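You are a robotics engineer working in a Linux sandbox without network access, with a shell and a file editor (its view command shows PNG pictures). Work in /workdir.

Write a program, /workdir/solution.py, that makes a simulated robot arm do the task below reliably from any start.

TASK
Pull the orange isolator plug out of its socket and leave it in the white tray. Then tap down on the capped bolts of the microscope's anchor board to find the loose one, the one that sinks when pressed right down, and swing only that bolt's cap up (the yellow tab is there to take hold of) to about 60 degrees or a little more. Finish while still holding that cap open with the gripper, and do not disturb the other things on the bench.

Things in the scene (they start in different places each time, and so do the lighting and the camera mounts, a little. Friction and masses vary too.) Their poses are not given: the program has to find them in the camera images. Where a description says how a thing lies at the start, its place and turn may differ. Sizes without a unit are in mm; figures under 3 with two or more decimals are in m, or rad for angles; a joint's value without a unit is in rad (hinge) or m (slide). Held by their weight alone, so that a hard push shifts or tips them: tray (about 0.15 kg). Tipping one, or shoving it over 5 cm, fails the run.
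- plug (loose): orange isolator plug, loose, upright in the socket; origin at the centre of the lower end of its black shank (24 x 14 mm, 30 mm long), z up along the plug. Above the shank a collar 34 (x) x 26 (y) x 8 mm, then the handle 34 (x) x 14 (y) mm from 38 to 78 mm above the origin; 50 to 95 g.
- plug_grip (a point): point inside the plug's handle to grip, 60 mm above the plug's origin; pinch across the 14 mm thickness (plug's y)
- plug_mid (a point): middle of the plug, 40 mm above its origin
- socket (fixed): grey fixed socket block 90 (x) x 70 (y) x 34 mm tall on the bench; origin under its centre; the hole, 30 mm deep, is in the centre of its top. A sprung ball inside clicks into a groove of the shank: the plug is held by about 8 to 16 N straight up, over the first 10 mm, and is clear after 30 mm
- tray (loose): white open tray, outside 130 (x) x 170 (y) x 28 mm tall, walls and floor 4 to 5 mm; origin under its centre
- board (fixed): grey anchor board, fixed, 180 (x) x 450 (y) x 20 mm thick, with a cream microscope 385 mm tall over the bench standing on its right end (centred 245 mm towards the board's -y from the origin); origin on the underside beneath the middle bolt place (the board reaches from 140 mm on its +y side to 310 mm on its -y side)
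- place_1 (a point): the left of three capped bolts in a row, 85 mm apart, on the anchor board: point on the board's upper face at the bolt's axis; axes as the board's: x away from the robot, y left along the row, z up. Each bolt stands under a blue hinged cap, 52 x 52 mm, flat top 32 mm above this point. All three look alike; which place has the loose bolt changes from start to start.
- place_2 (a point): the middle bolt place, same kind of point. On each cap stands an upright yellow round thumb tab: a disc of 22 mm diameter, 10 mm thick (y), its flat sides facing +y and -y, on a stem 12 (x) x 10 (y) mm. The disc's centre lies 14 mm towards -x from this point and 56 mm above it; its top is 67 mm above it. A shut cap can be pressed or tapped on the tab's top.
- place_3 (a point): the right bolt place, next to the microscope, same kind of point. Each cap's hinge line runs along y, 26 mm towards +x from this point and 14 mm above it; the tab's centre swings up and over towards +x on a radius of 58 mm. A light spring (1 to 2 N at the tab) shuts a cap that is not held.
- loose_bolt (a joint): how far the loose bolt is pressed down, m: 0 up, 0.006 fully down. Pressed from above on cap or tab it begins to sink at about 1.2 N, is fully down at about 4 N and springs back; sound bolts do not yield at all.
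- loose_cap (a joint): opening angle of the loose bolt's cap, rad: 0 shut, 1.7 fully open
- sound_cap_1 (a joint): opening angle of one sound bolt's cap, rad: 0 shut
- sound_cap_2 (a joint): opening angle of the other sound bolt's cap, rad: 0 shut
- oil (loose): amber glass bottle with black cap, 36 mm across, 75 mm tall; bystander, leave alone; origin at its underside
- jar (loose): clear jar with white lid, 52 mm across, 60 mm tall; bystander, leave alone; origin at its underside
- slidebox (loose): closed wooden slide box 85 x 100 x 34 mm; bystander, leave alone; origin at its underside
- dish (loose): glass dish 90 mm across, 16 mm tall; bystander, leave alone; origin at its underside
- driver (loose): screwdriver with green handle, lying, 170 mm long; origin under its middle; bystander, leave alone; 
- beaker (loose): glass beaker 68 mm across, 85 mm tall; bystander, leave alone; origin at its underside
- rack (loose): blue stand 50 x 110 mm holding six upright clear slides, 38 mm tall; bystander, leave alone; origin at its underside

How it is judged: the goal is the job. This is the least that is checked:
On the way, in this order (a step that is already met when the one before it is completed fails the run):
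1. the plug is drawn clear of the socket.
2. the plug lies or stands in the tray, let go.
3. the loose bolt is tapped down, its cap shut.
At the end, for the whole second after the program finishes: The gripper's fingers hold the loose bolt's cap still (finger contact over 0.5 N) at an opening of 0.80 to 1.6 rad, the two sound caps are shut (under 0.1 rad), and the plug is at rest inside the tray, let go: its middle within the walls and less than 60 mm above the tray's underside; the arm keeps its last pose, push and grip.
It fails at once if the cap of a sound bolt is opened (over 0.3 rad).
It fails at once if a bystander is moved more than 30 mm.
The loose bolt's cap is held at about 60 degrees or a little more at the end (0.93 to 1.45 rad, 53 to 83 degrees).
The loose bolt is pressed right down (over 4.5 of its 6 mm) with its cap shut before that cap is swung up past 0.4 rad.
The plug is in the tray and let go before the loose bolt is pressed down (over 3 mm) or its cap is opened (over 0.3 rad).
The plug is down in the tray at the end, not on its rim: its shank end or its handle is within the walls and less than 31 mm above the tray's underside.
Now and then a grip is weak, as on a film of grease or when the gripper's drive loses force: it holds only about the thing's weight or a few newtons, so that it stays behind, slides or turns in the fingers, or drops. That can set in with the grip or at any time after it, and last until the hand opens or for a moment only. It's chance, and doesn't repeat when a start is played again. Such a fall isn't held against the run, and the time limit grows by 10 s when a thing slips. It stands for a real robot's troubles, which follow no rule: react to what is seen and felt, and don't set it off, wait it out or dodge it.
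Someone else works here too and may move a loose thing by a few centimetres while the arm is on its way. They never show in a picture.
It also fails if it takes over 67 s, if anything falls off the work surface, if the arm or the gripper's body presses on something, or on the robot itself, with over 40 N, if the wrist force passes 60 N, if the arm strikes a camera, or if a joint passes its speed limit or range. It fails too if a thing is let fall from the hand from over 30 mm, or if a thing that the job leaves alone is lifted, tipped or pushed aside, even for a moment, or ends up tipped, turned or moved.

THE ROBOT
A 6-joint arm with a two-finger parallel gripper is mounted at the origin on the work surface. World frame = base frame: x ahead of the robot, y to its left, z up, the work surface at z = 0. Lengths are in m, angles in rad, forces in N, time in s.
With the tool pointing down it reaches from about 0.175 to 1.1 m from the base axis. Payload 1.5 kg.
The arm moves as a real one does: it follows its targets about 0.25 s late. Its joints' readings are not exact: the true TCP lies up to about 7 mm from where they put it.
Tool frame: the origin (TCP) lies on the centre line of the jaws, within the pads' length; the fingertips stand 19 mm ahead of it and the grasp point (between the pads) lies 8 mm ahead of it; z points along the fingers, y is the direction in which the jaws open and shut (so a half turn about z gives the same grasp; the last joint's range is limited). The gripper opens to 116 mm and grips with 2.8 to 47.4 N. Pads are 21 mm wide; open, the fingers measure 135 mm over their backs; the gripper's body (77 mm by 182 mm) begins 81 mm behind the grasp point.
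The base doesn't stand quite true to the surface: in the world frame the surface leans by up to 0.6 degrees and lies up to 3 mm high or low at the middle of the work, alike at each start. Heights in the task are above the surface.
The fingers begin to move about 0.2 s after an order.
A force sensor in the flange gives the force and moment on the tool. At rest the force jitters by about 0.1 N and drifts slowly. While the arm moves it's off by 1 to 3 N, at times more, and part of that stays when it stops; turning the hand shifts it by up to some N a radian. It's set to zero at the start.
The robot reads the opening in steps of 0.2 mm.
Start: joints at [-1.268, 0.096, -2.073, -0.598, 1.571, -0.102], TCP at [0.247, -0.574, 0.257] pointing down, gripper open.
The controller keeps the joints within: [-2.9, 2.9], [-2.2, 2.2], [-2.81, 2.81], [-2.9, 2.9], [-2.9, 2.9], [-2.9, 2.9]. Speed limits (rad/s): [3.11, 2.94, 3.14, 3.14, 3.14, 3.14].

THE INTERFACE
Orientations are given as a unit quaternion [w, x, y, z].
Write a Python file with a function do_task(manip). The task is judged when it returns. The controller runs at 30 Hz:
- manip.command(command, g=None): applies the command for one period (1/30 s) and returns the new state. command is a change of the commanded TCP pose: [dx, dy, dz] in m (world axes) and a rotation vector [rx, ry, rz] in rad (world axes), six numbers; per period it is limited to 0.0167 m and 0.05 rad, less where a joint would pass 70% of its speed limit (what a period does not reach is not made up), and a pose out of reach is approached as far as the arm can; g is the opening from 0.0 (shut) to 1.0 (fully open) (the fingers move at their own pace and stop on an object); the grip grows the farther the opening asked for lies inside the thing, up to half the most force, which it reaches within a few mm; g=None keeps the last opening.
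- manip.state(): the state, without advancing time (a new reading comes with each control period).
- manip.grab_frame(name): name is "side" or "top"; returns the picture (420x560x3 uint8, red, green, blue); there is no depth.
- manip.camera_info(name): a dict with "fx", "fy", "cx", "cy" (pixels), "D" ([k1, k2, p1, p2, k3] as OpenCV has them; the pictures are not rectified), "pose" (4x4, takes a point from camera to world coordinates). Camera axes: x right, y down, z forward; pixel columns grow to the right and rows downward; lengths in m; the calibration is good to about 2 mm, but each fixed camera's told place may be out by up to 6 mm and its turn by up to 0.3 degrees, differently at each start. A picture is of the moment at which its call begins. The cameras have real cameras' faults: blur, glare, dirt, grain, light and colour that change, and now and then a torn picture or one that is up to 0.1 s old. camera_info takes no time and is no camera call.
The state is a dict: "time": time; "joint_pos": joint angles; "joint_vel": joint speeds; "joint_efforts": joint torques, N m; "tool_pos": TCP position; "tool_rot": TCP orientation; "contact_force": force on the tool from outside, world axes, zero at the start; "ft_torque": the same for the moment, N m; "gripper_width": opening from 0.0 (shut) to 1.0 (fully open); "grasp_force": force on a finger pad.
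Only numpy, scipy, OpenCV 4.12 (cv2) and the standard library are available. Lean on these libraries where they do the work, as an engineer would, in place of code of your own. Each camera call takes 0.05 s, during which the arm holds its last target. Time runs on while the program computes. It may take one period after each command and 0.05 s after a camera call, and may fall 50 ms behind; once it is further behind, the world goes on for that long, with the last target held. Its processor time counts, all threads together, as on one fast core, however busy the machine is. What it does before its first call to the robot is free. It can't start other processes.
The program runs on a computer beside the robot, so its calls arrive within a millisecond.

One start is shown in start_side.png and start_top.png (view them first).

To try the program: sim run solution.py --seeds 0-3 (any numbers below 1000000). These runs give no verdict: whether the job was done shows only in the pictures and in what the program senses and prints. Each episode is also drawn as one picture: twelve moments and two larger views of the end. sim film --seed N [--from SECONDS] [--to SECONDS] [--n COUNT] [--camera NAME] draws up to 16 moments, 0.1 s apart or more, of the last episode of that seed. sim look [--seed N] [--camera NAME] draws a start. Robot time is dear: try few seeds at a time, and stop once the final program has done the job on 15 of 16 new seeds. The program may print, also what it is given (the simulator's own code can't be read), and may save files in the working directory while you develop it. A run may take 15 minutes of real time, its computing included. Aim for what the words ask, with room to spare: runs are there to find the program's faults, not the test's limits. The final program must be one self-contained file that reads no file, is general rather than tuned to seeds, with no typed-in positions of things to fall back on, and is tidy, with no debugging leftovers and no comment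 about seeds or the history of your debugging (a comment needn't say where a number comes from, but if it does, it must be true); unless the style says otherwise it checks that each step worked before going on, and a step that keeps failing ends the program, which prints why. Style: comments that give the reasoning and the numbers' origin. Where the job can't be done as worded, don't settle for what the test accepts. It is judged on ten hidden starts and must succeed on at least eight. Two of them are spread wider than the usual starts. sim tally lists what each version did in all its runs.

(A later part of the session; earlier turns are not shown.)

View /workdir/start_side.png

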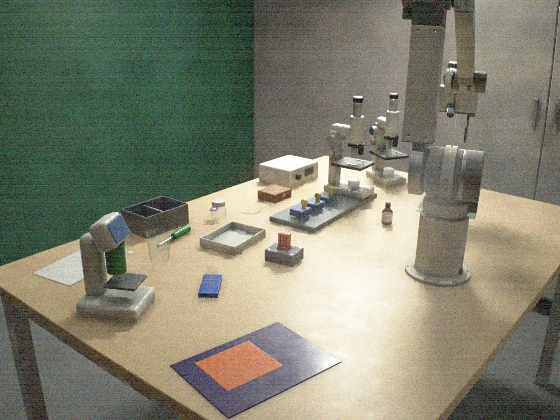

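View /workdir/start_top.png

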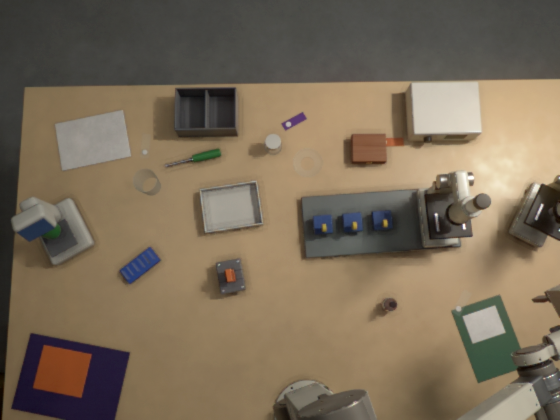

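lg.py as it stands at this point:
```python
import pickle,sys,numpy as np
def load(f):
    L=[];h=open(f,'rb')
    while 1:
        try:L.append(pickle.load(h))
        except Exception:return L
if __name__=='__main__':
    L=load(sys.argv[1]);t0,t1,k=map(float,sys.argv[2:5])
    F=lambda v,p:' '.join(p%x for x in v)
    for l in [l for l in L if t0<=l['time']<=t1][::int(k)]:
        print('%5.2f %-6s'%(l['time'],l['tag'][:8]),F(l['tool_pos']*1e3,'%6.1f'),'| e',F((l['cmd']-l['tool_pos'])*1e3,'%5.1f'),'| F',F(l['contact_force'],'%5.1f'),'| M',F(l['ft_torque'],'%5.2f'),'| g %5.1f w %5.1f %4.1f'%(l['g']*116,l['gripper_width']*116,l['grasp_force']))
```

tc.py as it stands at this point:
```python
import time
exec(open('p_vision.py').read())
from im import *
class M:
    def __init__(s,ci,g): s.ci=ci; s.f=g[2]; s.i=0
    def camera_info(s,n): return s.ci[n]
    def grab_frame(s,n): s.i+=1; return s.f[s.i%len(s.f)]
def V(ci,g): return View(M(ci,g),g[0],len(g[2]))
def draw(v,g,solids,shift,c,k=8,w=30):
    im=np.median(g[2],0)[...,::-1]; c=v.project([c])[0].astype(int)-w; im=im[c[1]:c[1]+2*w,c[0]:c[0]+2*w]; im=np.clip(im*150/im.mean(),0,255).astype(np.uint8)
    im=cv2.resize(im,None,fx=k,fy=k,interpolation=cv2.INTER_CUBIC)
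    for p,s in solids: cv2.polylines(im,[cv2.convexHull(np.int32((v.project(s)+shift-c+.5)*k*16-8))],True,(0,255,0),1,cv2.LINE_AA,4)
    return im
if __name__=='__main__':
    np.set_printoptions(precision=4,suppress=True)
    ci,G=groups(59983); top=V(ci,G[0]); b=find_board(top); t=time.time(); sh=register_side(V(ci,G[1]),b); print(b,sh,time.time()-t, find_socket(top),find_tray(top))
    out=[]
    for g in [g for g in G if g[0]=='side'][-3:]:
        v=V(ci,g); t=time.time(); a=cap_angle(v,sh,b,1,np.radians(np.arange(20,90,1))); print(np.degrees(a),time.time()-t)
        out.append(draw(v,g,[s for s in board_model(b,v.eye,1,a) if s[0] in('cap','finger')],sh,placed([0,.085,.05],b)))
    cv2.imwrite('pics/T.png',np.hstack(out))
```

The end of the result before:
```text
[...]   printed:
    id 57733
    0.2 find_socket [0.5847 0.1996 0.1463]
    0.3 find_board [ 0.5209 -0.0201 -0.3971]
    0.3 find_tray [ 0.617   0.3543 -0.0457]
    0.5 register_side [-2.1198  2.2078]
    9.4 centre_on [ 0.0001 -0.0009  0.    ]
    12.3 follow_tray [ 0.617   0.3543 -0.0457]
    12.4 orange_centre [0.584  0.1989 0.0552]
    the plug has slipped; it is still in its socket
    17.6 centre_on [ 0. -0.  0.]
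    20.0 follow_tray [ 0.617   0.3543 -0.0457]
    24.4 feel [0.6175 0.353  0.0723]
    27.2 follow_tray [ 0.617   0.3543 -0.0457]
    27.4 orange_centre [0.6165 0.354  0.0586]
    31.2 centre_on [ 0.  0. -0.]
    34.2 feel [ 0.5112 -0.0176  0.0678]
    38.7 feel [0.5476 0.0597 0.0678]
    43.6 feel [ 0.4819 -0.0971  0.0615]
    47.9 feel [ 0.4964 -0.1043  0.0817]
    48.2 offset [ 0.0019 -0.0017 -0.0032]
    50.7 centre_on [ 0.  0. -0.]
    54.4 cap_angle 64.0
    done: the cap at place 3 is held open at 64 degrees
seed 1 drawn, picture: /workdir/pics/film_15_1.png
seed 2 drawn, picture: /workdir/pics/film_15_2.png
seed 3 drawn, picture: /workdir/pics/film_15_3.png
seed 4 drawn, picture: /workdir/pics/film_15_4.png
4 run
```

```bash
cd /workdir; python3 lg.py logs/57733.log 8.7 11 2; echo; python3 lg.py logs/64070.log 39.3 43.6 3; cat > tc2.py <<'E'
from tc import *
out=[]
for id,pl in [a.split(':') for a in sys.argv[1:]]:
    pl=2-int(pl); ci,G=groups(id); top=V(ci,G[0]); b=find_board(top); sh=register_side(V(ci,G[1]),b)
    g=[g for g in G if g[0]=='side'][-1]
    v=V(ci,g); a=cap_angle(v,sh,b,pl,np.radians(np.arange(20,95,1))); print(id,np.degrees(a))
    c=placed([0,.085*pl,.06],b)
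    out.append(np.vstack([draw(v,g,[],sh,c,8,24),draw(v,g,[s for s in board_model(b,v.eye,pl,a) if s[0] in('cap','finger')],sh,c,8,24)]))
while len(out)%4: out.append(out[0]*0)
cv2.imwrite('pics/T.png',np.vstack([np.hstack(out[i:i+4]) for i in range(0,len(out),4)]))
E
python3 tc2.py 61537:3 67800:3 64070:2 57733:3
```

View /workdir/pics/T.png

```text
 8.71 centre_o  584.3  199.2   72.5 | e   0.4   0.4  -0.5 | F   5.9  -1.7   0.5 | M -0.05 -0.17  0.06 | g  18.2 w  22.4  0.0
 8.78 centre_o  584.3  199.2   72.5 | e   0.4   0.4  -0.5 | F   6.1  -1.7   0.5 | M -0.05 -0.19  0.07 | g  17.0 w  21.3  0.0
 8.84 centre_o  584.3  199.2   72.5 | e   0.4   0.4  -0.5 | F   6.0  -1.8   0.3 | M -0.05 -0.17  0.05 | g  15.8 w  19.9  0.0
 8.91 centre_o  584.3  199.2   72.5 | e   0.4   0.4  -0.5 | F   6.0  -1.7   0.7 | M -0.08 -0.16  0.06 | g  14.6 w  18.8  0.1
 8.97 centre_o  584.3  199.2   72.5 | e   0.4   0.4  -0.5 | F   6.0  -1.9   0.4 | M -0.06 -0.18  0.06 | g  13.4 w  17.7  0.1
 9.04 centre_o  584.3  199.1   72.5 | e   0.4   0.5  -0.5 | F   5.9  -3.3   2.0 | M -0.39 -0.22  0.06 | g  12.2 w  16.5  0.8
 9.11 centre_o  584.4  198.9   72.5 | e   0.3   0.6  -0.5 | F   6.0  -4.7   4.1 | M -0.73 -0.15  0.05 | g  17.8 w  15.2  1.6
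 9.18 centre_o  584.4  198.6   72.5 | e   0.3   0.7  -0.5 | F   6.8  -6.2   1.6 | M -1.15 -0.42  0.06 | g  17.8 w  14.2 15.0
 9.24 centre_o  584.4  198.5   72.5 | e   0.3   0.5  -0.5 | F   7.1  -6.0   0.4 | M -1.17 -0.43  0.06 | g  17.8 w  14.1 23.4
 9.31 centre_o  584.4  198.8   72.5 | e   0.4  -0.0  -0.5 | F   5.5  -1.3   0.6 | M -0.02 -0.16  0.06 | g  17.8 w  15.4  0.1
 9.38 centre_o  584.4  198.9   72.5 | e   0.5  -0.2  -0.5 | F   5.7  -1.5   0.6 | M -0.04 -0.17  0.06 | g  17.8 w  17.3  0.0
 9.44 wait    584.3  199.0   72.5 | e   0.5  -0.2  -0.5 | F   5.8  -1.6   0.3 | M -0.04 -0.17  0.06 | g   0.0 w  17.7  0.0
 9.51 wait    584.3  199.0   72.5 | e   0.5  -0.3  -0.5 | F   5.6  -1.7   0.6 | M -0.05 -0.17  0.07 | g   0.0 w  17.7  0.0
 9.57 wait    584.3  199.1   72.5 | e   0.5  -0.3  -0.5 | F   5.7  -1.8   0.6 | M -0.06 -0.17  0.06 | g   0.0 w  17.7  0.0
 9.64 wait    584.4  198.7   72.5 | e   0.4   0.1  -0.5 | F   7.2  -8.5   1.8 | M -1.59 -0.46  0.06 | g   0.0 w  14.1 23.4
 9.71 wait    584.4  198.7   72.5 | e   0.4   0.1  -0.5 | F   7.2  -7.8   0.7 | M -1.49 -0.47  0.06 | g   0.0 w  14.1 23.4
 9.78 wait    584.4  198.6   72.5 | e   0.4   0.1  -0.5 | F   7.1  -7.8   0.7 | M -1.49 -0.44  0.06 | g   0.0 w  14.1 23.4
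 9.84 move    584.5  198.4   72.5 | e   0.4   0.3  -0.1 | F   7.1  -9.2   0.9 | M -1.80 -0.48  0.06 | g   0.0 w  14.1 17.7
 9.91 move    584.4  198.8   72.5 | e   0.4  -0.1   0.8 | F   5.8  -3.5   0.5 | M -0.49 -0.24  0.06 | g   0.0 w  14.6  2.8
 9.97 move    584.4  199.0   72.5 | e   0.5  -0.2   2.2 | F   6.1  -3.3   0.6 | M -0.45 -0.26  0.08 | g   0.0 w  14.6  2.2
10.04 move    584.3  199.0   72.5 | e   0.5  -0.3   4.2 | F   5.9  -3.3   0.4 | M -0.45 -0.26  0.06 | g   0.0 w  14.6  2.2
10.11 move    584.3  199.1   72.5 | e   0.5  -0.3   6.5 | F   6.4  -3.3   0.3 | M -0.44 -0.25  0.06 | g   0.0 w  14.8  2.2
10.18 move    584.4  199.1   72.9 | e   0.4  -0.4   8.9 | F   6.2  -3.2   0.2 | M -0.39 -0.25  0.06 | g   0.0 w  14.8  2.2
10.24 move    584.1  198.9   74.2 | e   0.8  -0.2  10.7 | F   5.9  -2.2  -0.7 | M -0.34 -0.22  0.06 | g   0.0 w  14.6  2.2
10.31 move    584.0  198.6   76.7 | e   0.8   0.1  11.6 | F   6.0  -3.0  -0.6 | M -0.33 -0.22  0.07 | g   0.0 w  14.4  2.2
10.38 move    584.1  198.4   79.9 | e   0.7   0.3  12.0 | F   5.5  -2.5  -0.8 | M -0.25 -0.21  0.06 | g   0.0 w  14.2  2.2
10.44 move    584.1  198.3   83.3 | e   0.7   0.4  12.3 | F   5.5  -2.2  -0.4 | M -0.22 -0.19  0.06 | g   0.0 w  14.2  2.2
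10.51 move    584.0  198.2   86.7 | e   0.8   0.5  12.8 | F   5.3  -2.2  -0.8 | M -0.17 -0.20  0.07 | g   0.0 w  14.1  2.2
10.57 move    583.7  198.2   90.1 | e   1.1   0.5  13.4 | F   5.7  -1.9  -0.6 | M -0.11 -0.19  0.07 | g   0.0 w  14.1  2.2
10.64 move    583.4  198.1   93.6 | e   1.4   0.6  13.9 | F   5.6  -2.1  -0.6 | M -0.07 -0.20  0.06 | g   0.0 w  13.9  2.2
10.71 move    583.1  198.0   97.1 | e   1.8   0.7  14.4 | F   5.2  -2.7   1.9 | M -0.18 -0.14  0.07 | g   0.0 w  11.2  3.4
10.78 move    582.6  198.0  100.6 | e   2.2   0.8  13.7 | F   5.7  -2.1  -0.4 | M -0.05 -0.18  0.06 | g   0.0 w   2.8  0.0
10.84 move    582.4  197.9  104.2 | e   2.4   0.8  16.0 | F   5.5  -2.1  -0.5 | M -0.05 -0.16  0.06 | g   0.0 w   0.8  0.0
10.91 move    582.9  198.0  108.4 | e   1.9   0.7  19.8 | F   5.3  -1.5  -0.3 | M -0.04 -0.17  0.06 | g   0.0 w   0.4  0.0
10.97 move    583.5  198.1  113.1 | e   1.3   0.6  20.9 | F   6.1  -1.2  -0.4 | M -0.01 -0.17  0.06 | g   0.0 w   0.4  0.0

39.30 centre_o  418.6 -150.0   82.4 | e  -0.2   0.4  -0.8 | F  -0.6   0.3  -0.2 | M  0.01  0.01 -0.01 | g  10.7 w  15.0  0.0
39.40 centre_o  418.6 -150.0   82.4 | e  -0.2   0.4  -0.8 | F  -0.9   0.3  -0.2 | M  0.01  0.02 -0.01 | g   8.9 w  13.1  0.0
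39.50 centre_o  418.6 -150.0   82.4 | e  -0.2   0.4  -0.8 | F  -0.9   0.3  -0.3 | M  0.01  0.01  0.01 | g   7.1 w  11.4  0.0
39.60 centre_o  418.6 -149.8   82.4 | e  -0.2   0.2  -0.8 | F   0.7   4.3   0.3 | M  1.01 -0.40 -0.06 | g  12.1 w   9.9 23.7
39.70 centre_o  418.6 -149.8   82.4 | e  -0.2   0.2  -0.8 | F   0.8   4.6   0.5 | M  1.00 -0.42 -0.06 | g  12.1 w   9.9 23.7
39.80 centre_o  418.6 -149.9   82.4 | e  -0.1   0.4  -0.8 | F  -0.2   1.1  -0.0 | M  0.23 -0.14 -0.01 | g  12.1 w  10.8  0.6
39.90 wait    418.5 -150.1   82.4 | e  -0.0   0.6  -0.8 | F  -1.0   0.3  -0.3 | M -0.00  0.01 -0.00 | g   0.0 w  12.0  0.0
40.00 wait    418.5 -150.1   82.4 | e  -0.0   0.6  -0.8 | F  -1.3   0.5  -0.2 | M  0.03  0.01 -0.00 | g   0.0 w  12.0  0.0
40.10 wait    418.5 -150.0   82.4 | e  -0.1   0.5  -0.8 | F  -0.2   3.2   0.5 | M  0.70 -0.19  0.00 | g   0.0 w  10.6  1.6
40.20 wait    418.6 -149.8   82.4 | e  -0.1   0.3  -0.8 | F  -0.0   5.1   1.3 | M  1.20 -0.33 -0.05 | g   0.0 w   9.9 23.7
40.30 swing   418.6 -149.8   82.4 | e  -0.1   0.3  -0.8 | F   0.0   5.5   1.2 | M  1.20 -0.33 -0.04 | g   0.0 w   9.9 23.7
40.40 swing   418.6 -149.8   82.4 | e   0.2   0.1  -0.4 | F  -0.0   5.2   1.3 | M  1.20 -0.33 -0.05 | g   0.0 w   9.9 23.7
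40.50 swing   418.6 -149.8   82.4 | e   0.8  -0.2   0.2 | F   0.3   5.3   1.0 | M  1.20 -0.34 -0.05 | g   0.0 w   9.9 23.7
40.60 swing   418.6 -149.8   82.5 | e   1.8  -0.6   1.1 | F   0.9   5.0  -2.7 | M  1.15 -0.49 -0.04 | g   0.0 w   9.9 23.7
40.70 swing   418.7 -149.9   82.8 | e   3.1  -1.2   2.0 | F   2.4   4.4  -7.9 | M  1.12 -0.68 -0.02 | g   0.0 w   9.9 23.7
40.80 swing   418.6 -149.8   83.0 | e   4.9  -2.1   3.3 | F   7.5   2.1 -12.8 | M  0.58 -1.71 -0.05 | g   0.0 w   9.9 23.7
40.90 swing   418.5 -149.8   83.2 | e   7.0  -3.1   4.6 | F  13.4  -1.1 -19.6 | M -0.07 -2.99 -0.04 | g   0.0 w   9.9 23.7
41.00 swing   418.8 -149.9   83.5 | e   8.9  -4.0   5.9 | F  11.8   0.1 -20.3 | M  0.26 -2.47 -0.03 | g   0.0 w   9.9 23.7
41.10 swing   419.8 -150.4   84.3 | e  10.5  -4.8   6.7 | F   6.0   2.7 -14.2 | M  0.82 -1.36 -0.07 | g   0.0 w   9.9 23.7
41.20 swing   421.0 -151.0   85.3 | e  12.1  -5.5   7.2 | F   1.5   5.4  -8.8 | M  1.36 -0.38 -0.09 | g   0.0 w   9.9 23.7
41.30 swing   422.7 -151.9   86.5 | e  13.5  -6.1   7.5 | F  -4.2   8.3  -1.6 | M  1.98  0.74 -0.07 | g   0.0 w   9.9 23.7
41.40 swing   425.0 -153.1   87.9 | e  14.4  -6.5   7.3 | F  -5.7   9.3   1.0 | M  2.22  1.01 -0.06 | g   0.0 w   9.9 23.7
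41.50 swing   428.2 -154.7   89.7 | e  14.7  -6.6   6.5 | F  -5.4  10.1   0.7 | M  2.29  0.94 -0.09 | g   0.0 w   9.9 23.7
41.60 swing   431.8 -156.5   91.9 | e  14.6  -6.4   5.1 | F  -4.0  10.6   1.0 | M  2.35  0.82 -0.09 | g   0.0 w   9.9 23.7
41.70 swing   435.7 -158.5   94.3 | e  14.2  -6.2   3.2 | F  -4.1   9.6  -1.3 | M  2.35  0.55 -0.09 | g   0.0 w   9.9 23.7
41.80 swing   439.2 -160.2   95.7 | e  14.3  -6.1   1.9 | F  -2.7  10.0  -1.4 | M  2.42  0.49 -0.09 | g   0.0 w   9.9 23.7
41.90 swing   443.2 -162.2   96.8 | e  13.9  -5.8   0.8 | F  -3.6  10.7   1.4 | M  2.58  0.55 -0.10 | g   0.0 w   9.9 23.7
42.00 swing   446.9 -164.1   97.3 | e  13.6  -5.5  -0.1 | F  -3.3  11.3   1.2 | M  2.64  0.48 -0.09 | g   0.0 w   9.9 23.7
42.10 swing   450.5 -166.0   97.5 | e  13.3  -5.3  -0.7 | F  -2.5  11.7   1.5 | M  2.71  0.40 -0.10 | g   0.0 w   9.9 23.7
42.20 swing   453.9 -167.7   97.4 | e  12.8  -4.9  -1.4 | F  -2.5  12.1   1.2 | M  2.78  0.34 -0.11 | g   0.0 w   9.9 23.7
42.30 swing   457.3 -169.4   97.1 | e  12.3  -4.6  -1.9 | F  -2.1  12.5   1.7 | M  2.85  0.28 -0.11 | g   0.0 w   9.9 23.7
42.40 swing   460.4 -171.0   96.6 | e  11.6  -4.1  -2.3 | F  -2.2  13.6   1.9 | M  2.90  0.23 -0.12 | g   0.0 w  10.1 23.7
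42.50 swing   463.2 -172.5   95.9 | e  11.0  -3.7  -2.5 | F  -1.9  12.8   2.1 | M  2.94  0.19 -0.12 | g   0.0 w  10.1 23.7
42.60 swing   465.7 -173.7   95.0 | e  10.3  -3.3  -2.5 | F  -1.7  13.0   2.2 | M  2.98  0.14 -0.14 | g   0.0 w  10.1 23.7
42.70 swing   467.8 -174.8   94.0 | e   9.6  -3.0  -2.3 | F  -1.4  13.1   2.9 | M  3.01  0.09 -0.15 | g   0.0 w  10.1 23.7
42.80 swing   469.6 -175.7   93.1 | e   8.9  -2.6  -1.9 | F  -0.8  13.0   2.8 | M  3.02  0.05 -0.15 | g   0.0 w  10.1 23.7
42.90 swing   471.0 -176.5   92.2 | e   8.2  -2.1  -1.4 | F  -0.8  13.4   2.9 | M  3.05  0.02 -0.17 | g   0.0 w  10.1 23.7
43.00 swing   472.1 -177.0   91.5 | e   7.3  -1.7  -0.8 | F  -1.0  13.4   2.7 | M  3.06 -0.01 -0.17 | g   0.0 w  10.1 23.7
43.10 wait    472.8 -177.4   91.0 | e   6.6  -1.3  -0.3 | F  -0.6  13.6   2.7 | M  3.07 -0.03 -0.17 | g   0.0 w  10.1 23.7
43.20 wait    473.3 -177.6   90.7 | e   6.1  -1.1  -0.0 | F  -0.5  13.6   3.4 | M  3.08 -0.02 -0.16 | g   0.0 w  10.1 23.7
43.30 wait    473.4 -177.7   90.6 | e   6.0  -1.0   0.1 | F  -0.8  13.9   3.4 | M  3.11  0.02 -0.16 | g   0.0 w  10.1 23.7
43.40 wait    473.4 -177.7   90.4 | e   6.0  -1.0   0.2 | F  -1.1  13.5   3.7 | M  3.13  0.03 -0.17 | g   0.0 w  10.1 23.7
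43.50 wait    473.5 -177.7   90.4 | e   5.9  -1.0   0.3 | F  -0.9  13.6   3.6 | M  3.14  0.06 -0.16 | g   0.0 w  10.1 23.7
61537 65.0
67800 63.0
64070 56.0
57733 64.0
```

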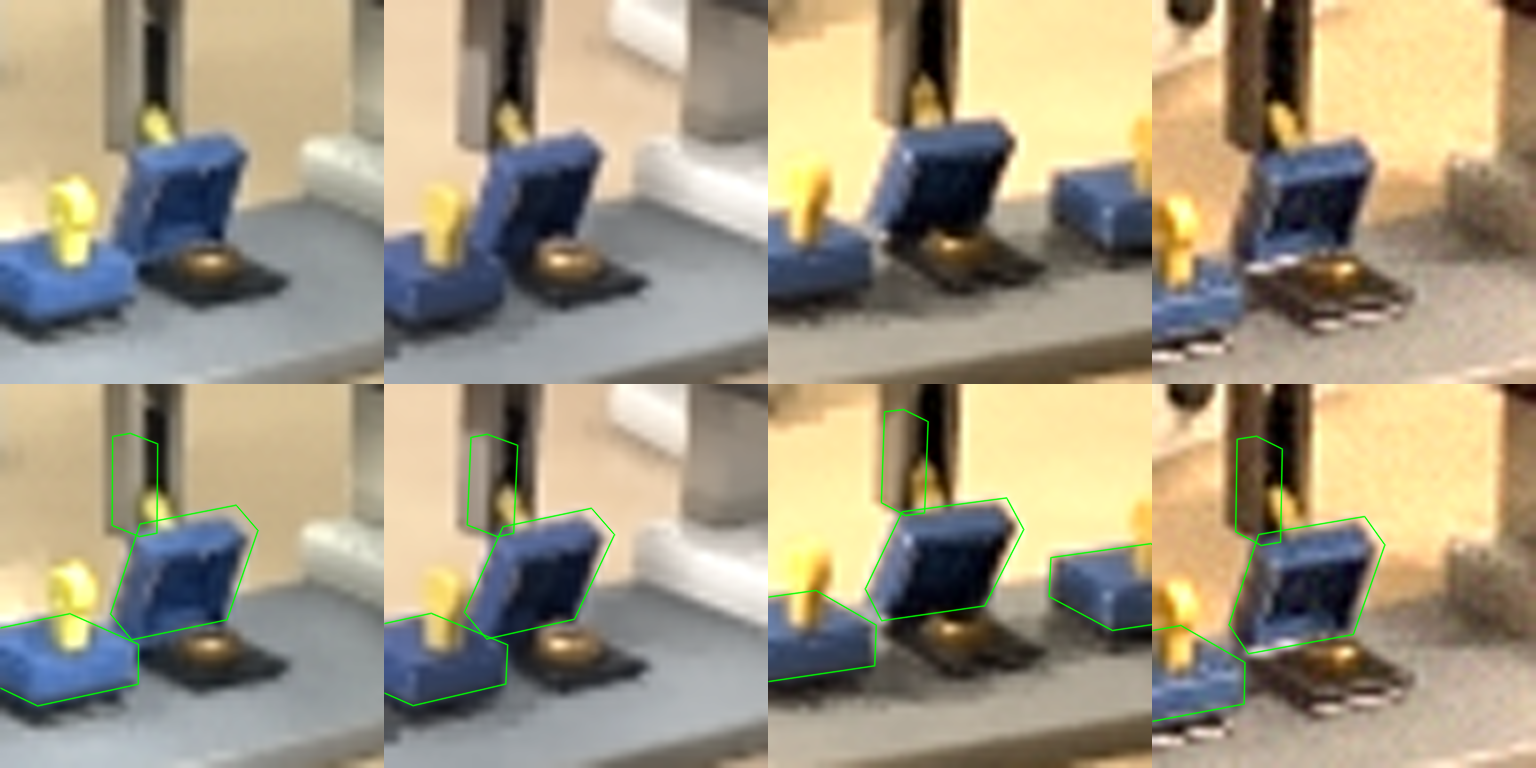

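```bash
cd /workdir; python3 - <<'E'
from lg import *
from scipy.spatial.transform import Rotation as R
np.set_printoptions(precision=3,suppress=True,linewidth=200)
for id,t0,t1 in (('64070',40,47),('61537',42.4,48),('57733',51,55)):
    L=[l for l in load('logs/%s.log'%id) if t0<l['time']<t1]; r0=R.from_quat(L[0]['tool_rot'],scalar_first=True)
    for l in L[::10]: print('%.1f'%l['time'],((l['cmd']-l['tool_pos'])*1e3).round(1),np.degrees((R.from_quat(l['tool_rot'],scalar_first=True)*r0.inv()).as_rotvec()).round(2),l['joint_pos'],l['joint_efforts'].round(2),(l['contact_force']-L[0]['contact_force']).round(1))
    print()
E
```

```text
40.0 [-0.   0.6 -0.8] [0. 0. 0.] [-0.488  0.146 -2.573 -1.15   1.57  -0.042] [ -9.12 -30.01   2.55  -4.16  -0.56  -0.48] [0. 0. 0.]
40.4 [ 0.   0.2 -0.6] [ 0.06 -0.03  0.  ] [-0.488  0.146 -2.573 -1.15   1.571 -0.042] [ -9.1  -30.16   2.61  -4.17  -0.74  -0.48] [0.9 5.1 0.9]
40.7 [ 3.1 -1.2  2. ] [ 0.04 -0.07  0.  ] [-0.488  0.145 -2.574 -1.15   1.571 -0.042] [ -8.65 -33.89   8.28  -2.05  -0.75  -0.43] [ 3.4  4.1 -8.2]
41.0 [ 9.4 -4.3  6.2] [ 0.22  0.23 -0.  ] [-0.488  0.141 -2.569 -1.135  1.572 -0.042] [ -7.33 -37.52  17.69  -1.79  -0.86  -0.3 ] [ 10.9   0.6 -18.5]
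41.4 [14.2 -6.4  7.4] [0.36 0.46 0.  ] [-0.488  0.136 -2.554 -1.111  1.572 -0.042] [ -5.18 -30.36  23.42  -2.49  -0.95  -0.02] [-4.3  9.   0.2]
41.7 [14.2 -6.2  3.2] [0.25 0.1  0.  ] [-0.488  0.136 -2.528 -1.091  1.573 -0.042] [-2.58  0.2  22.68 -2.31 -1.35  0.3 ] [-3.   9.3 -1.7]
42.0 [13.5 -5.4 -0.3] [ 0.22 -0.1  -0.04] [-0.488  0.15  -2.499 -1.079  1.574 -0.041] [ 0.06 -1.69 22.14 -2.15 -1.7   0.37] [-1.9 11.6  0.9]
42.4 [11.8 -4.3 -2.2] [ 0.24 -0.17 -0.1 ] [-0.488  0.173 -2.472 -1.076  1.575 -0.04 ] [ 2.31 -2.99 21.53 -2.   -1.99  0.35] [-1.2 12.4  1.7]
42.7 [ 9.6 -3.  -2.3] [ 0.32 -0.09 -0.15] [-0.488  0.196 -2.451 -1.076  1.576 -0.039] [ 3.94 -4.46 20.73 -3.   -2.2   0.32] [-0.4 12.8  2.6]
43.0 [ 7.  -1.5 -0.6] [ 0.42  0.06 -0.17] [-0.488  0.211 -2.438 -1.076  1.576 -0.039] [ 4.71 -5.83 19.97 -4.35 -2.3   0.32] [-0.  13.   2.6]
43.4 [ 6.  -1.   0.2] [ 0.46  0.11 -0.18] [-0.488  0.216 -2.435 -1.076  1.576 -0.039] [ 4.85 -5.05 20.32 -4.72 -2.33  0.32] [ 0.  13.5  3.2]
43.9 [ 5.1 -0.6  0.8] [ 0.46  0.12 -0.18] [-0.488  0.216 -2.435 -1.076  1.576 -0.039] [ 4.79 -7.03 19.89 -4.72 -2.33  0.32] [ 0.1 13.4  3.6]
44.2 [-1.1  2.4  3.3] [ 0.44  0.07 -0.18] [-0.488  0.215 -2.435 -1.076  1.576 -0.039] [  4.04 -39.7    8.04  -3.7   -2.34   0.26] [ 0.  13.5  2.4]
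44.5 [-8.4  5.8  0.2] [ 0.16 -0.43 -0.18] [-0.488  0.194 -2.446 -1.076  1.576 -0.039] [  2.34 -36.73   2.7   -2.19  -2.33   0.06] [ 6.3  9.6 -5.9]
44.9 [-9.   5.6 -1.2] [ 0.16 -0.41 -0.18] [-0.488  0.17  -2.471 -1.076  1.576 -0.039] [  0.05 -33.84   2.61  -2.32  -2.34  -0.23] [ 6.6  6.8 -4.2]
45.2 [-7.   4.2 -2.3] [ 0.21 -0.27 -0.18] [-0.488  0.151 -2.495 -1.079  1.576 -0.039] [ -2.11 -31.66   2.17  -3.61  -2.32  -0.53] [ 6.7  4.7 -3.8]
45.5 [-3.   2.  -1.8] [ 0.19 -0.26 -0.16] [-0.488  0.142 -2.512 -1.087  1.575 -0.039] [ -3.38 -31.27   2.34  -3.54  -2.21  -0.59] [ 6.7  3.6 -4.5]
45.9 [-1.3  1.2 -1.4] [ 0.18 -0.26 -0.16] [-0.488  0.14  -2.516 -1.089  1.575 -0.039] [ -3.59 -31.97   1.87  -3.51  -2.18  -0.66] [ 7.6  2.7 -5.9]
46.2 [-1.2  1.1 -1.4] [ 0.18 -0.26 -0.16] [-0.488  0.14  -2.517 -1.09   1.575 -0.039] [ -3.58 -32.13   1.84  -3.5   -2.19  -0.66] [ 7.3  2.9 -5.9]
46.5 [-11.2   7.   -8. ] [ 0.    0.02 -0.13] [-0.488  0.14  -2.52  -1.09   1.57  -0.04 ] [  2.18 -31.02  -0.51  -4.57  -0.45  -0.55] [-0.1 -0.3 -0.9]
46.9 [-4.3  2.9 -4.8] [-0.05 -0.09 -0.03] [-0.488  0.14  -2.563 -1.136  1.57  -0.041] [ 2.84 -0.58  5.38 -4.18 -0.08 -0.5 ] [ 0.  -0.1 -0.5]

42.4 [ 0.2  0.2 -0.5] [0. 0. 0.] [-0.594  0.236 -2.444 -1.111  1.573 -0.22 ] [ -5.85 -34.4    3.91  -4.19  -0.93   0.  ] [0. 0. 0.]
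42.7 [ 3.4 -1.   2.3] [-0.01 -0.02  0.  ] [-0.594  0.236 -2.444 -1.111  1.573 -0.22 ] [ -3.79 -37.44   9.62  -2.29  -0.93   0.2 ] [ 1.9 -0.5 -6.2]
43.1 [10.1 -3.6  6.7] [ 0.2   0.26 -0.06] [-0.594  0.233 -2.44  -1.098  1.573 -0.219] [  2.35 -41.61  19.76  -2.03  -1.02   0.49] [  7.4  -3.6 -16.1]
43.4 [15.1 -5.3  8. ] [ 0.41  0.49 -0.18] [-0.593  0.23  -2.425 -1.075  1.574 -0.216] [  5.79 -35.13  24.82  -2.76  -1.34   0.51] [-5.1  5.  -0.2]
43.7 [15.2 -5.1  3.3] [ 0.23  0.17 -0.18] [-0.588  0.231 -2.398 -1.054  1.574 -0.211] [ 5.22 -5.27 24.51 -2.91 -1.47  0.48] [-1.5  4.2 -6.8]
44.1 [14.3 -4.5 -0.2] [ 0.12  0.   -0.18] [-0.583  0.244 -2.368 -1.041  1.575 -0.206] [ 4.92 -6.23 23.63 -2.44 -1.48  0.41] [-3.1  5.2  0.2]
44.4 [12.5 -3.7 -2.1] [ 0.09 -0.05 -0.18] [-0.579  0.265 -2.341 -1.035  1.575 -0.201] [ 4.74 -7.39 22.99 -2.27 -1.45  0.4 ] [-2.8  5.5  0.4]
44.7 [ 9.8 -2.5 -2.6] [ 0.08 -0.06 -0.18] [-0.575  0.285 -2.319 -1.035  1.575 -0.198] [ 4.61 -8.76 22.27 -2.33 -1.48  0.34] [-2.3  5.5  0.6]
45.1 [ 6.6 -1.2 -1.3] [ 0.12 -0.   -0.19] [-0.573  0.299 -2.306 -1.035  1.575 -0.196] [  4.61 -10.04  21.54  -2.96  -1.46   0.35] [-2.2  5.2  1.5]
45.4 [ 5.5 -0.8 -0.5] [ 0.14  0.03 -0.19] [-0.573  0.303 -2.303 -1.035  1.575 -0.195] [ 4.72 -9.34 21.91 -3.17 -1.48  0.34] [-2.2  5.4  1.8]
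45.9 [ 6.6 -1.2 -1.1] [ 0.14  0.03 -0.19] [-0.573  0.304 -2.303 -1.035  1.575 -0.195] [ 4.79 -8.05 22.29 -3.23 -1.48  0.36] [-2.5  5.   1.6]
46.2 [ 8.9 -2.2 -2.8] [ 0.19  0.11 -0.19] [-0.572  0.312 -2.295 -1.035  1.575 -0.194] [ 4.84 -7.95 21.55 -4.2  -1.46  0.34] [-2.   4.9  2.3]
46.6 [ 5.9 -0.9 -1.1] [ 0.21  0.14 -0.19] [-0.57   0.324 -2.286 -1.036  1.575 -0.193] [ 4.59 -9.62 19.66 -4.78 -1.47  0.32] [-1.1  4.4  3.9]
47.0 [ 5.3 -0.6 -0.7] [ 0.2   0.13 -0.19] [-0.57   0.326 -2.285 -1.037  1.575 -0.193] [ 4.63 -8.25 19.85 -4.83 -1.46  0.33] [-1.6  4.7  4.6]

51.0 [-0.3  0.  -0.8] [0. 0. 0.] [-0.328  0.208 -2.486 -1.124  1.572  0.069] [  9.28 -33.52   2.72  -4.12   0.01   0.53] [0. 0. 0.]
51.4 [ 1.4 -0.7  0.8] [-0. -0.  0.] [-0.328  0.208 -2.486 -1.124  1.572  0.069] [  8.82 -35.84   4.96  -3.33  -0.25   0.51] [ 0.2 -0.2 -0.9]
51.7 [ 6.9 -3.   4.6] [ 0.04  0.13 -0.  ] [-0.328  0.205 -2.484 -1.118  1.572  0.069] [  6.55 -40.42  16.53  -1.06  -0.71   0.32] [ 11.6  -4.2 -19.2]
52.0 [12.1 -5.3  7. ] [0.15 0.56 0.  ] [-0.328  0.201 -2.471 -1.093  1.571  0.069] [  2.18 -37.42  24.58  -2.71  -0.64  -0.15] [-4.9  1.5 -4.3]
52.4 [11.2 -5.4  3. ] [-0.08  0.26  0.03] [-0.328  0.2   -2.444 -1.071  1.569  0.068] [ -2.5  -20.78  24.29  -2.92   0.07  -0.54] [-6.8 -1.6 -6. ]
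52.7 [ 9.7 -5.1 -1.3] [-0.24  0.01  0.13] [-0.329  0.209 -2.414 -1.055  1.568  0.066] [-7.31 -7.88 24.67 -3.04  0.74 -0.55] [-8.1 -2.9 -4.7]
53.0 [ 7.9 -4.5 -4.1] [-0.29 -0.14  0.13] [-0.33   0.227 -2.385 -1.047  1.568  0.064] [-7.7  -6.85 23.81 -2.59  0.75 -0.51] [-9.1 -2.3 -0.5]
53.4 [ 5.  -3.4 -5.6] [-0.32 -0.23  0.14] [-0.332  0.249 -2.361 -1.046  1.568  0.063] [-7.71 -7.4  22.43 -2.43  0.75 -0.48] [-8.9 -2.9  2.1]
53.7 [ 2.3 -2.3 -4.7] [-0.29 -0.13  0.14] [-0.332  0.267 -2.345 -1.046  1.568  0.062] [-7.78 -8.98 22.   -3.28  0.74 -0.49] [-8.8 -2.4  2. ]
54.0 [ 0.1 -1.4 -3.3] [-0.26 -0.07  0.15] [-0.333  0.275 -2.338 -1.046  1.568  0.062] [-7.83 -9.1  21.82 -3.79  0.76 -0.46] [-8.5 -2.1  2.4]
```

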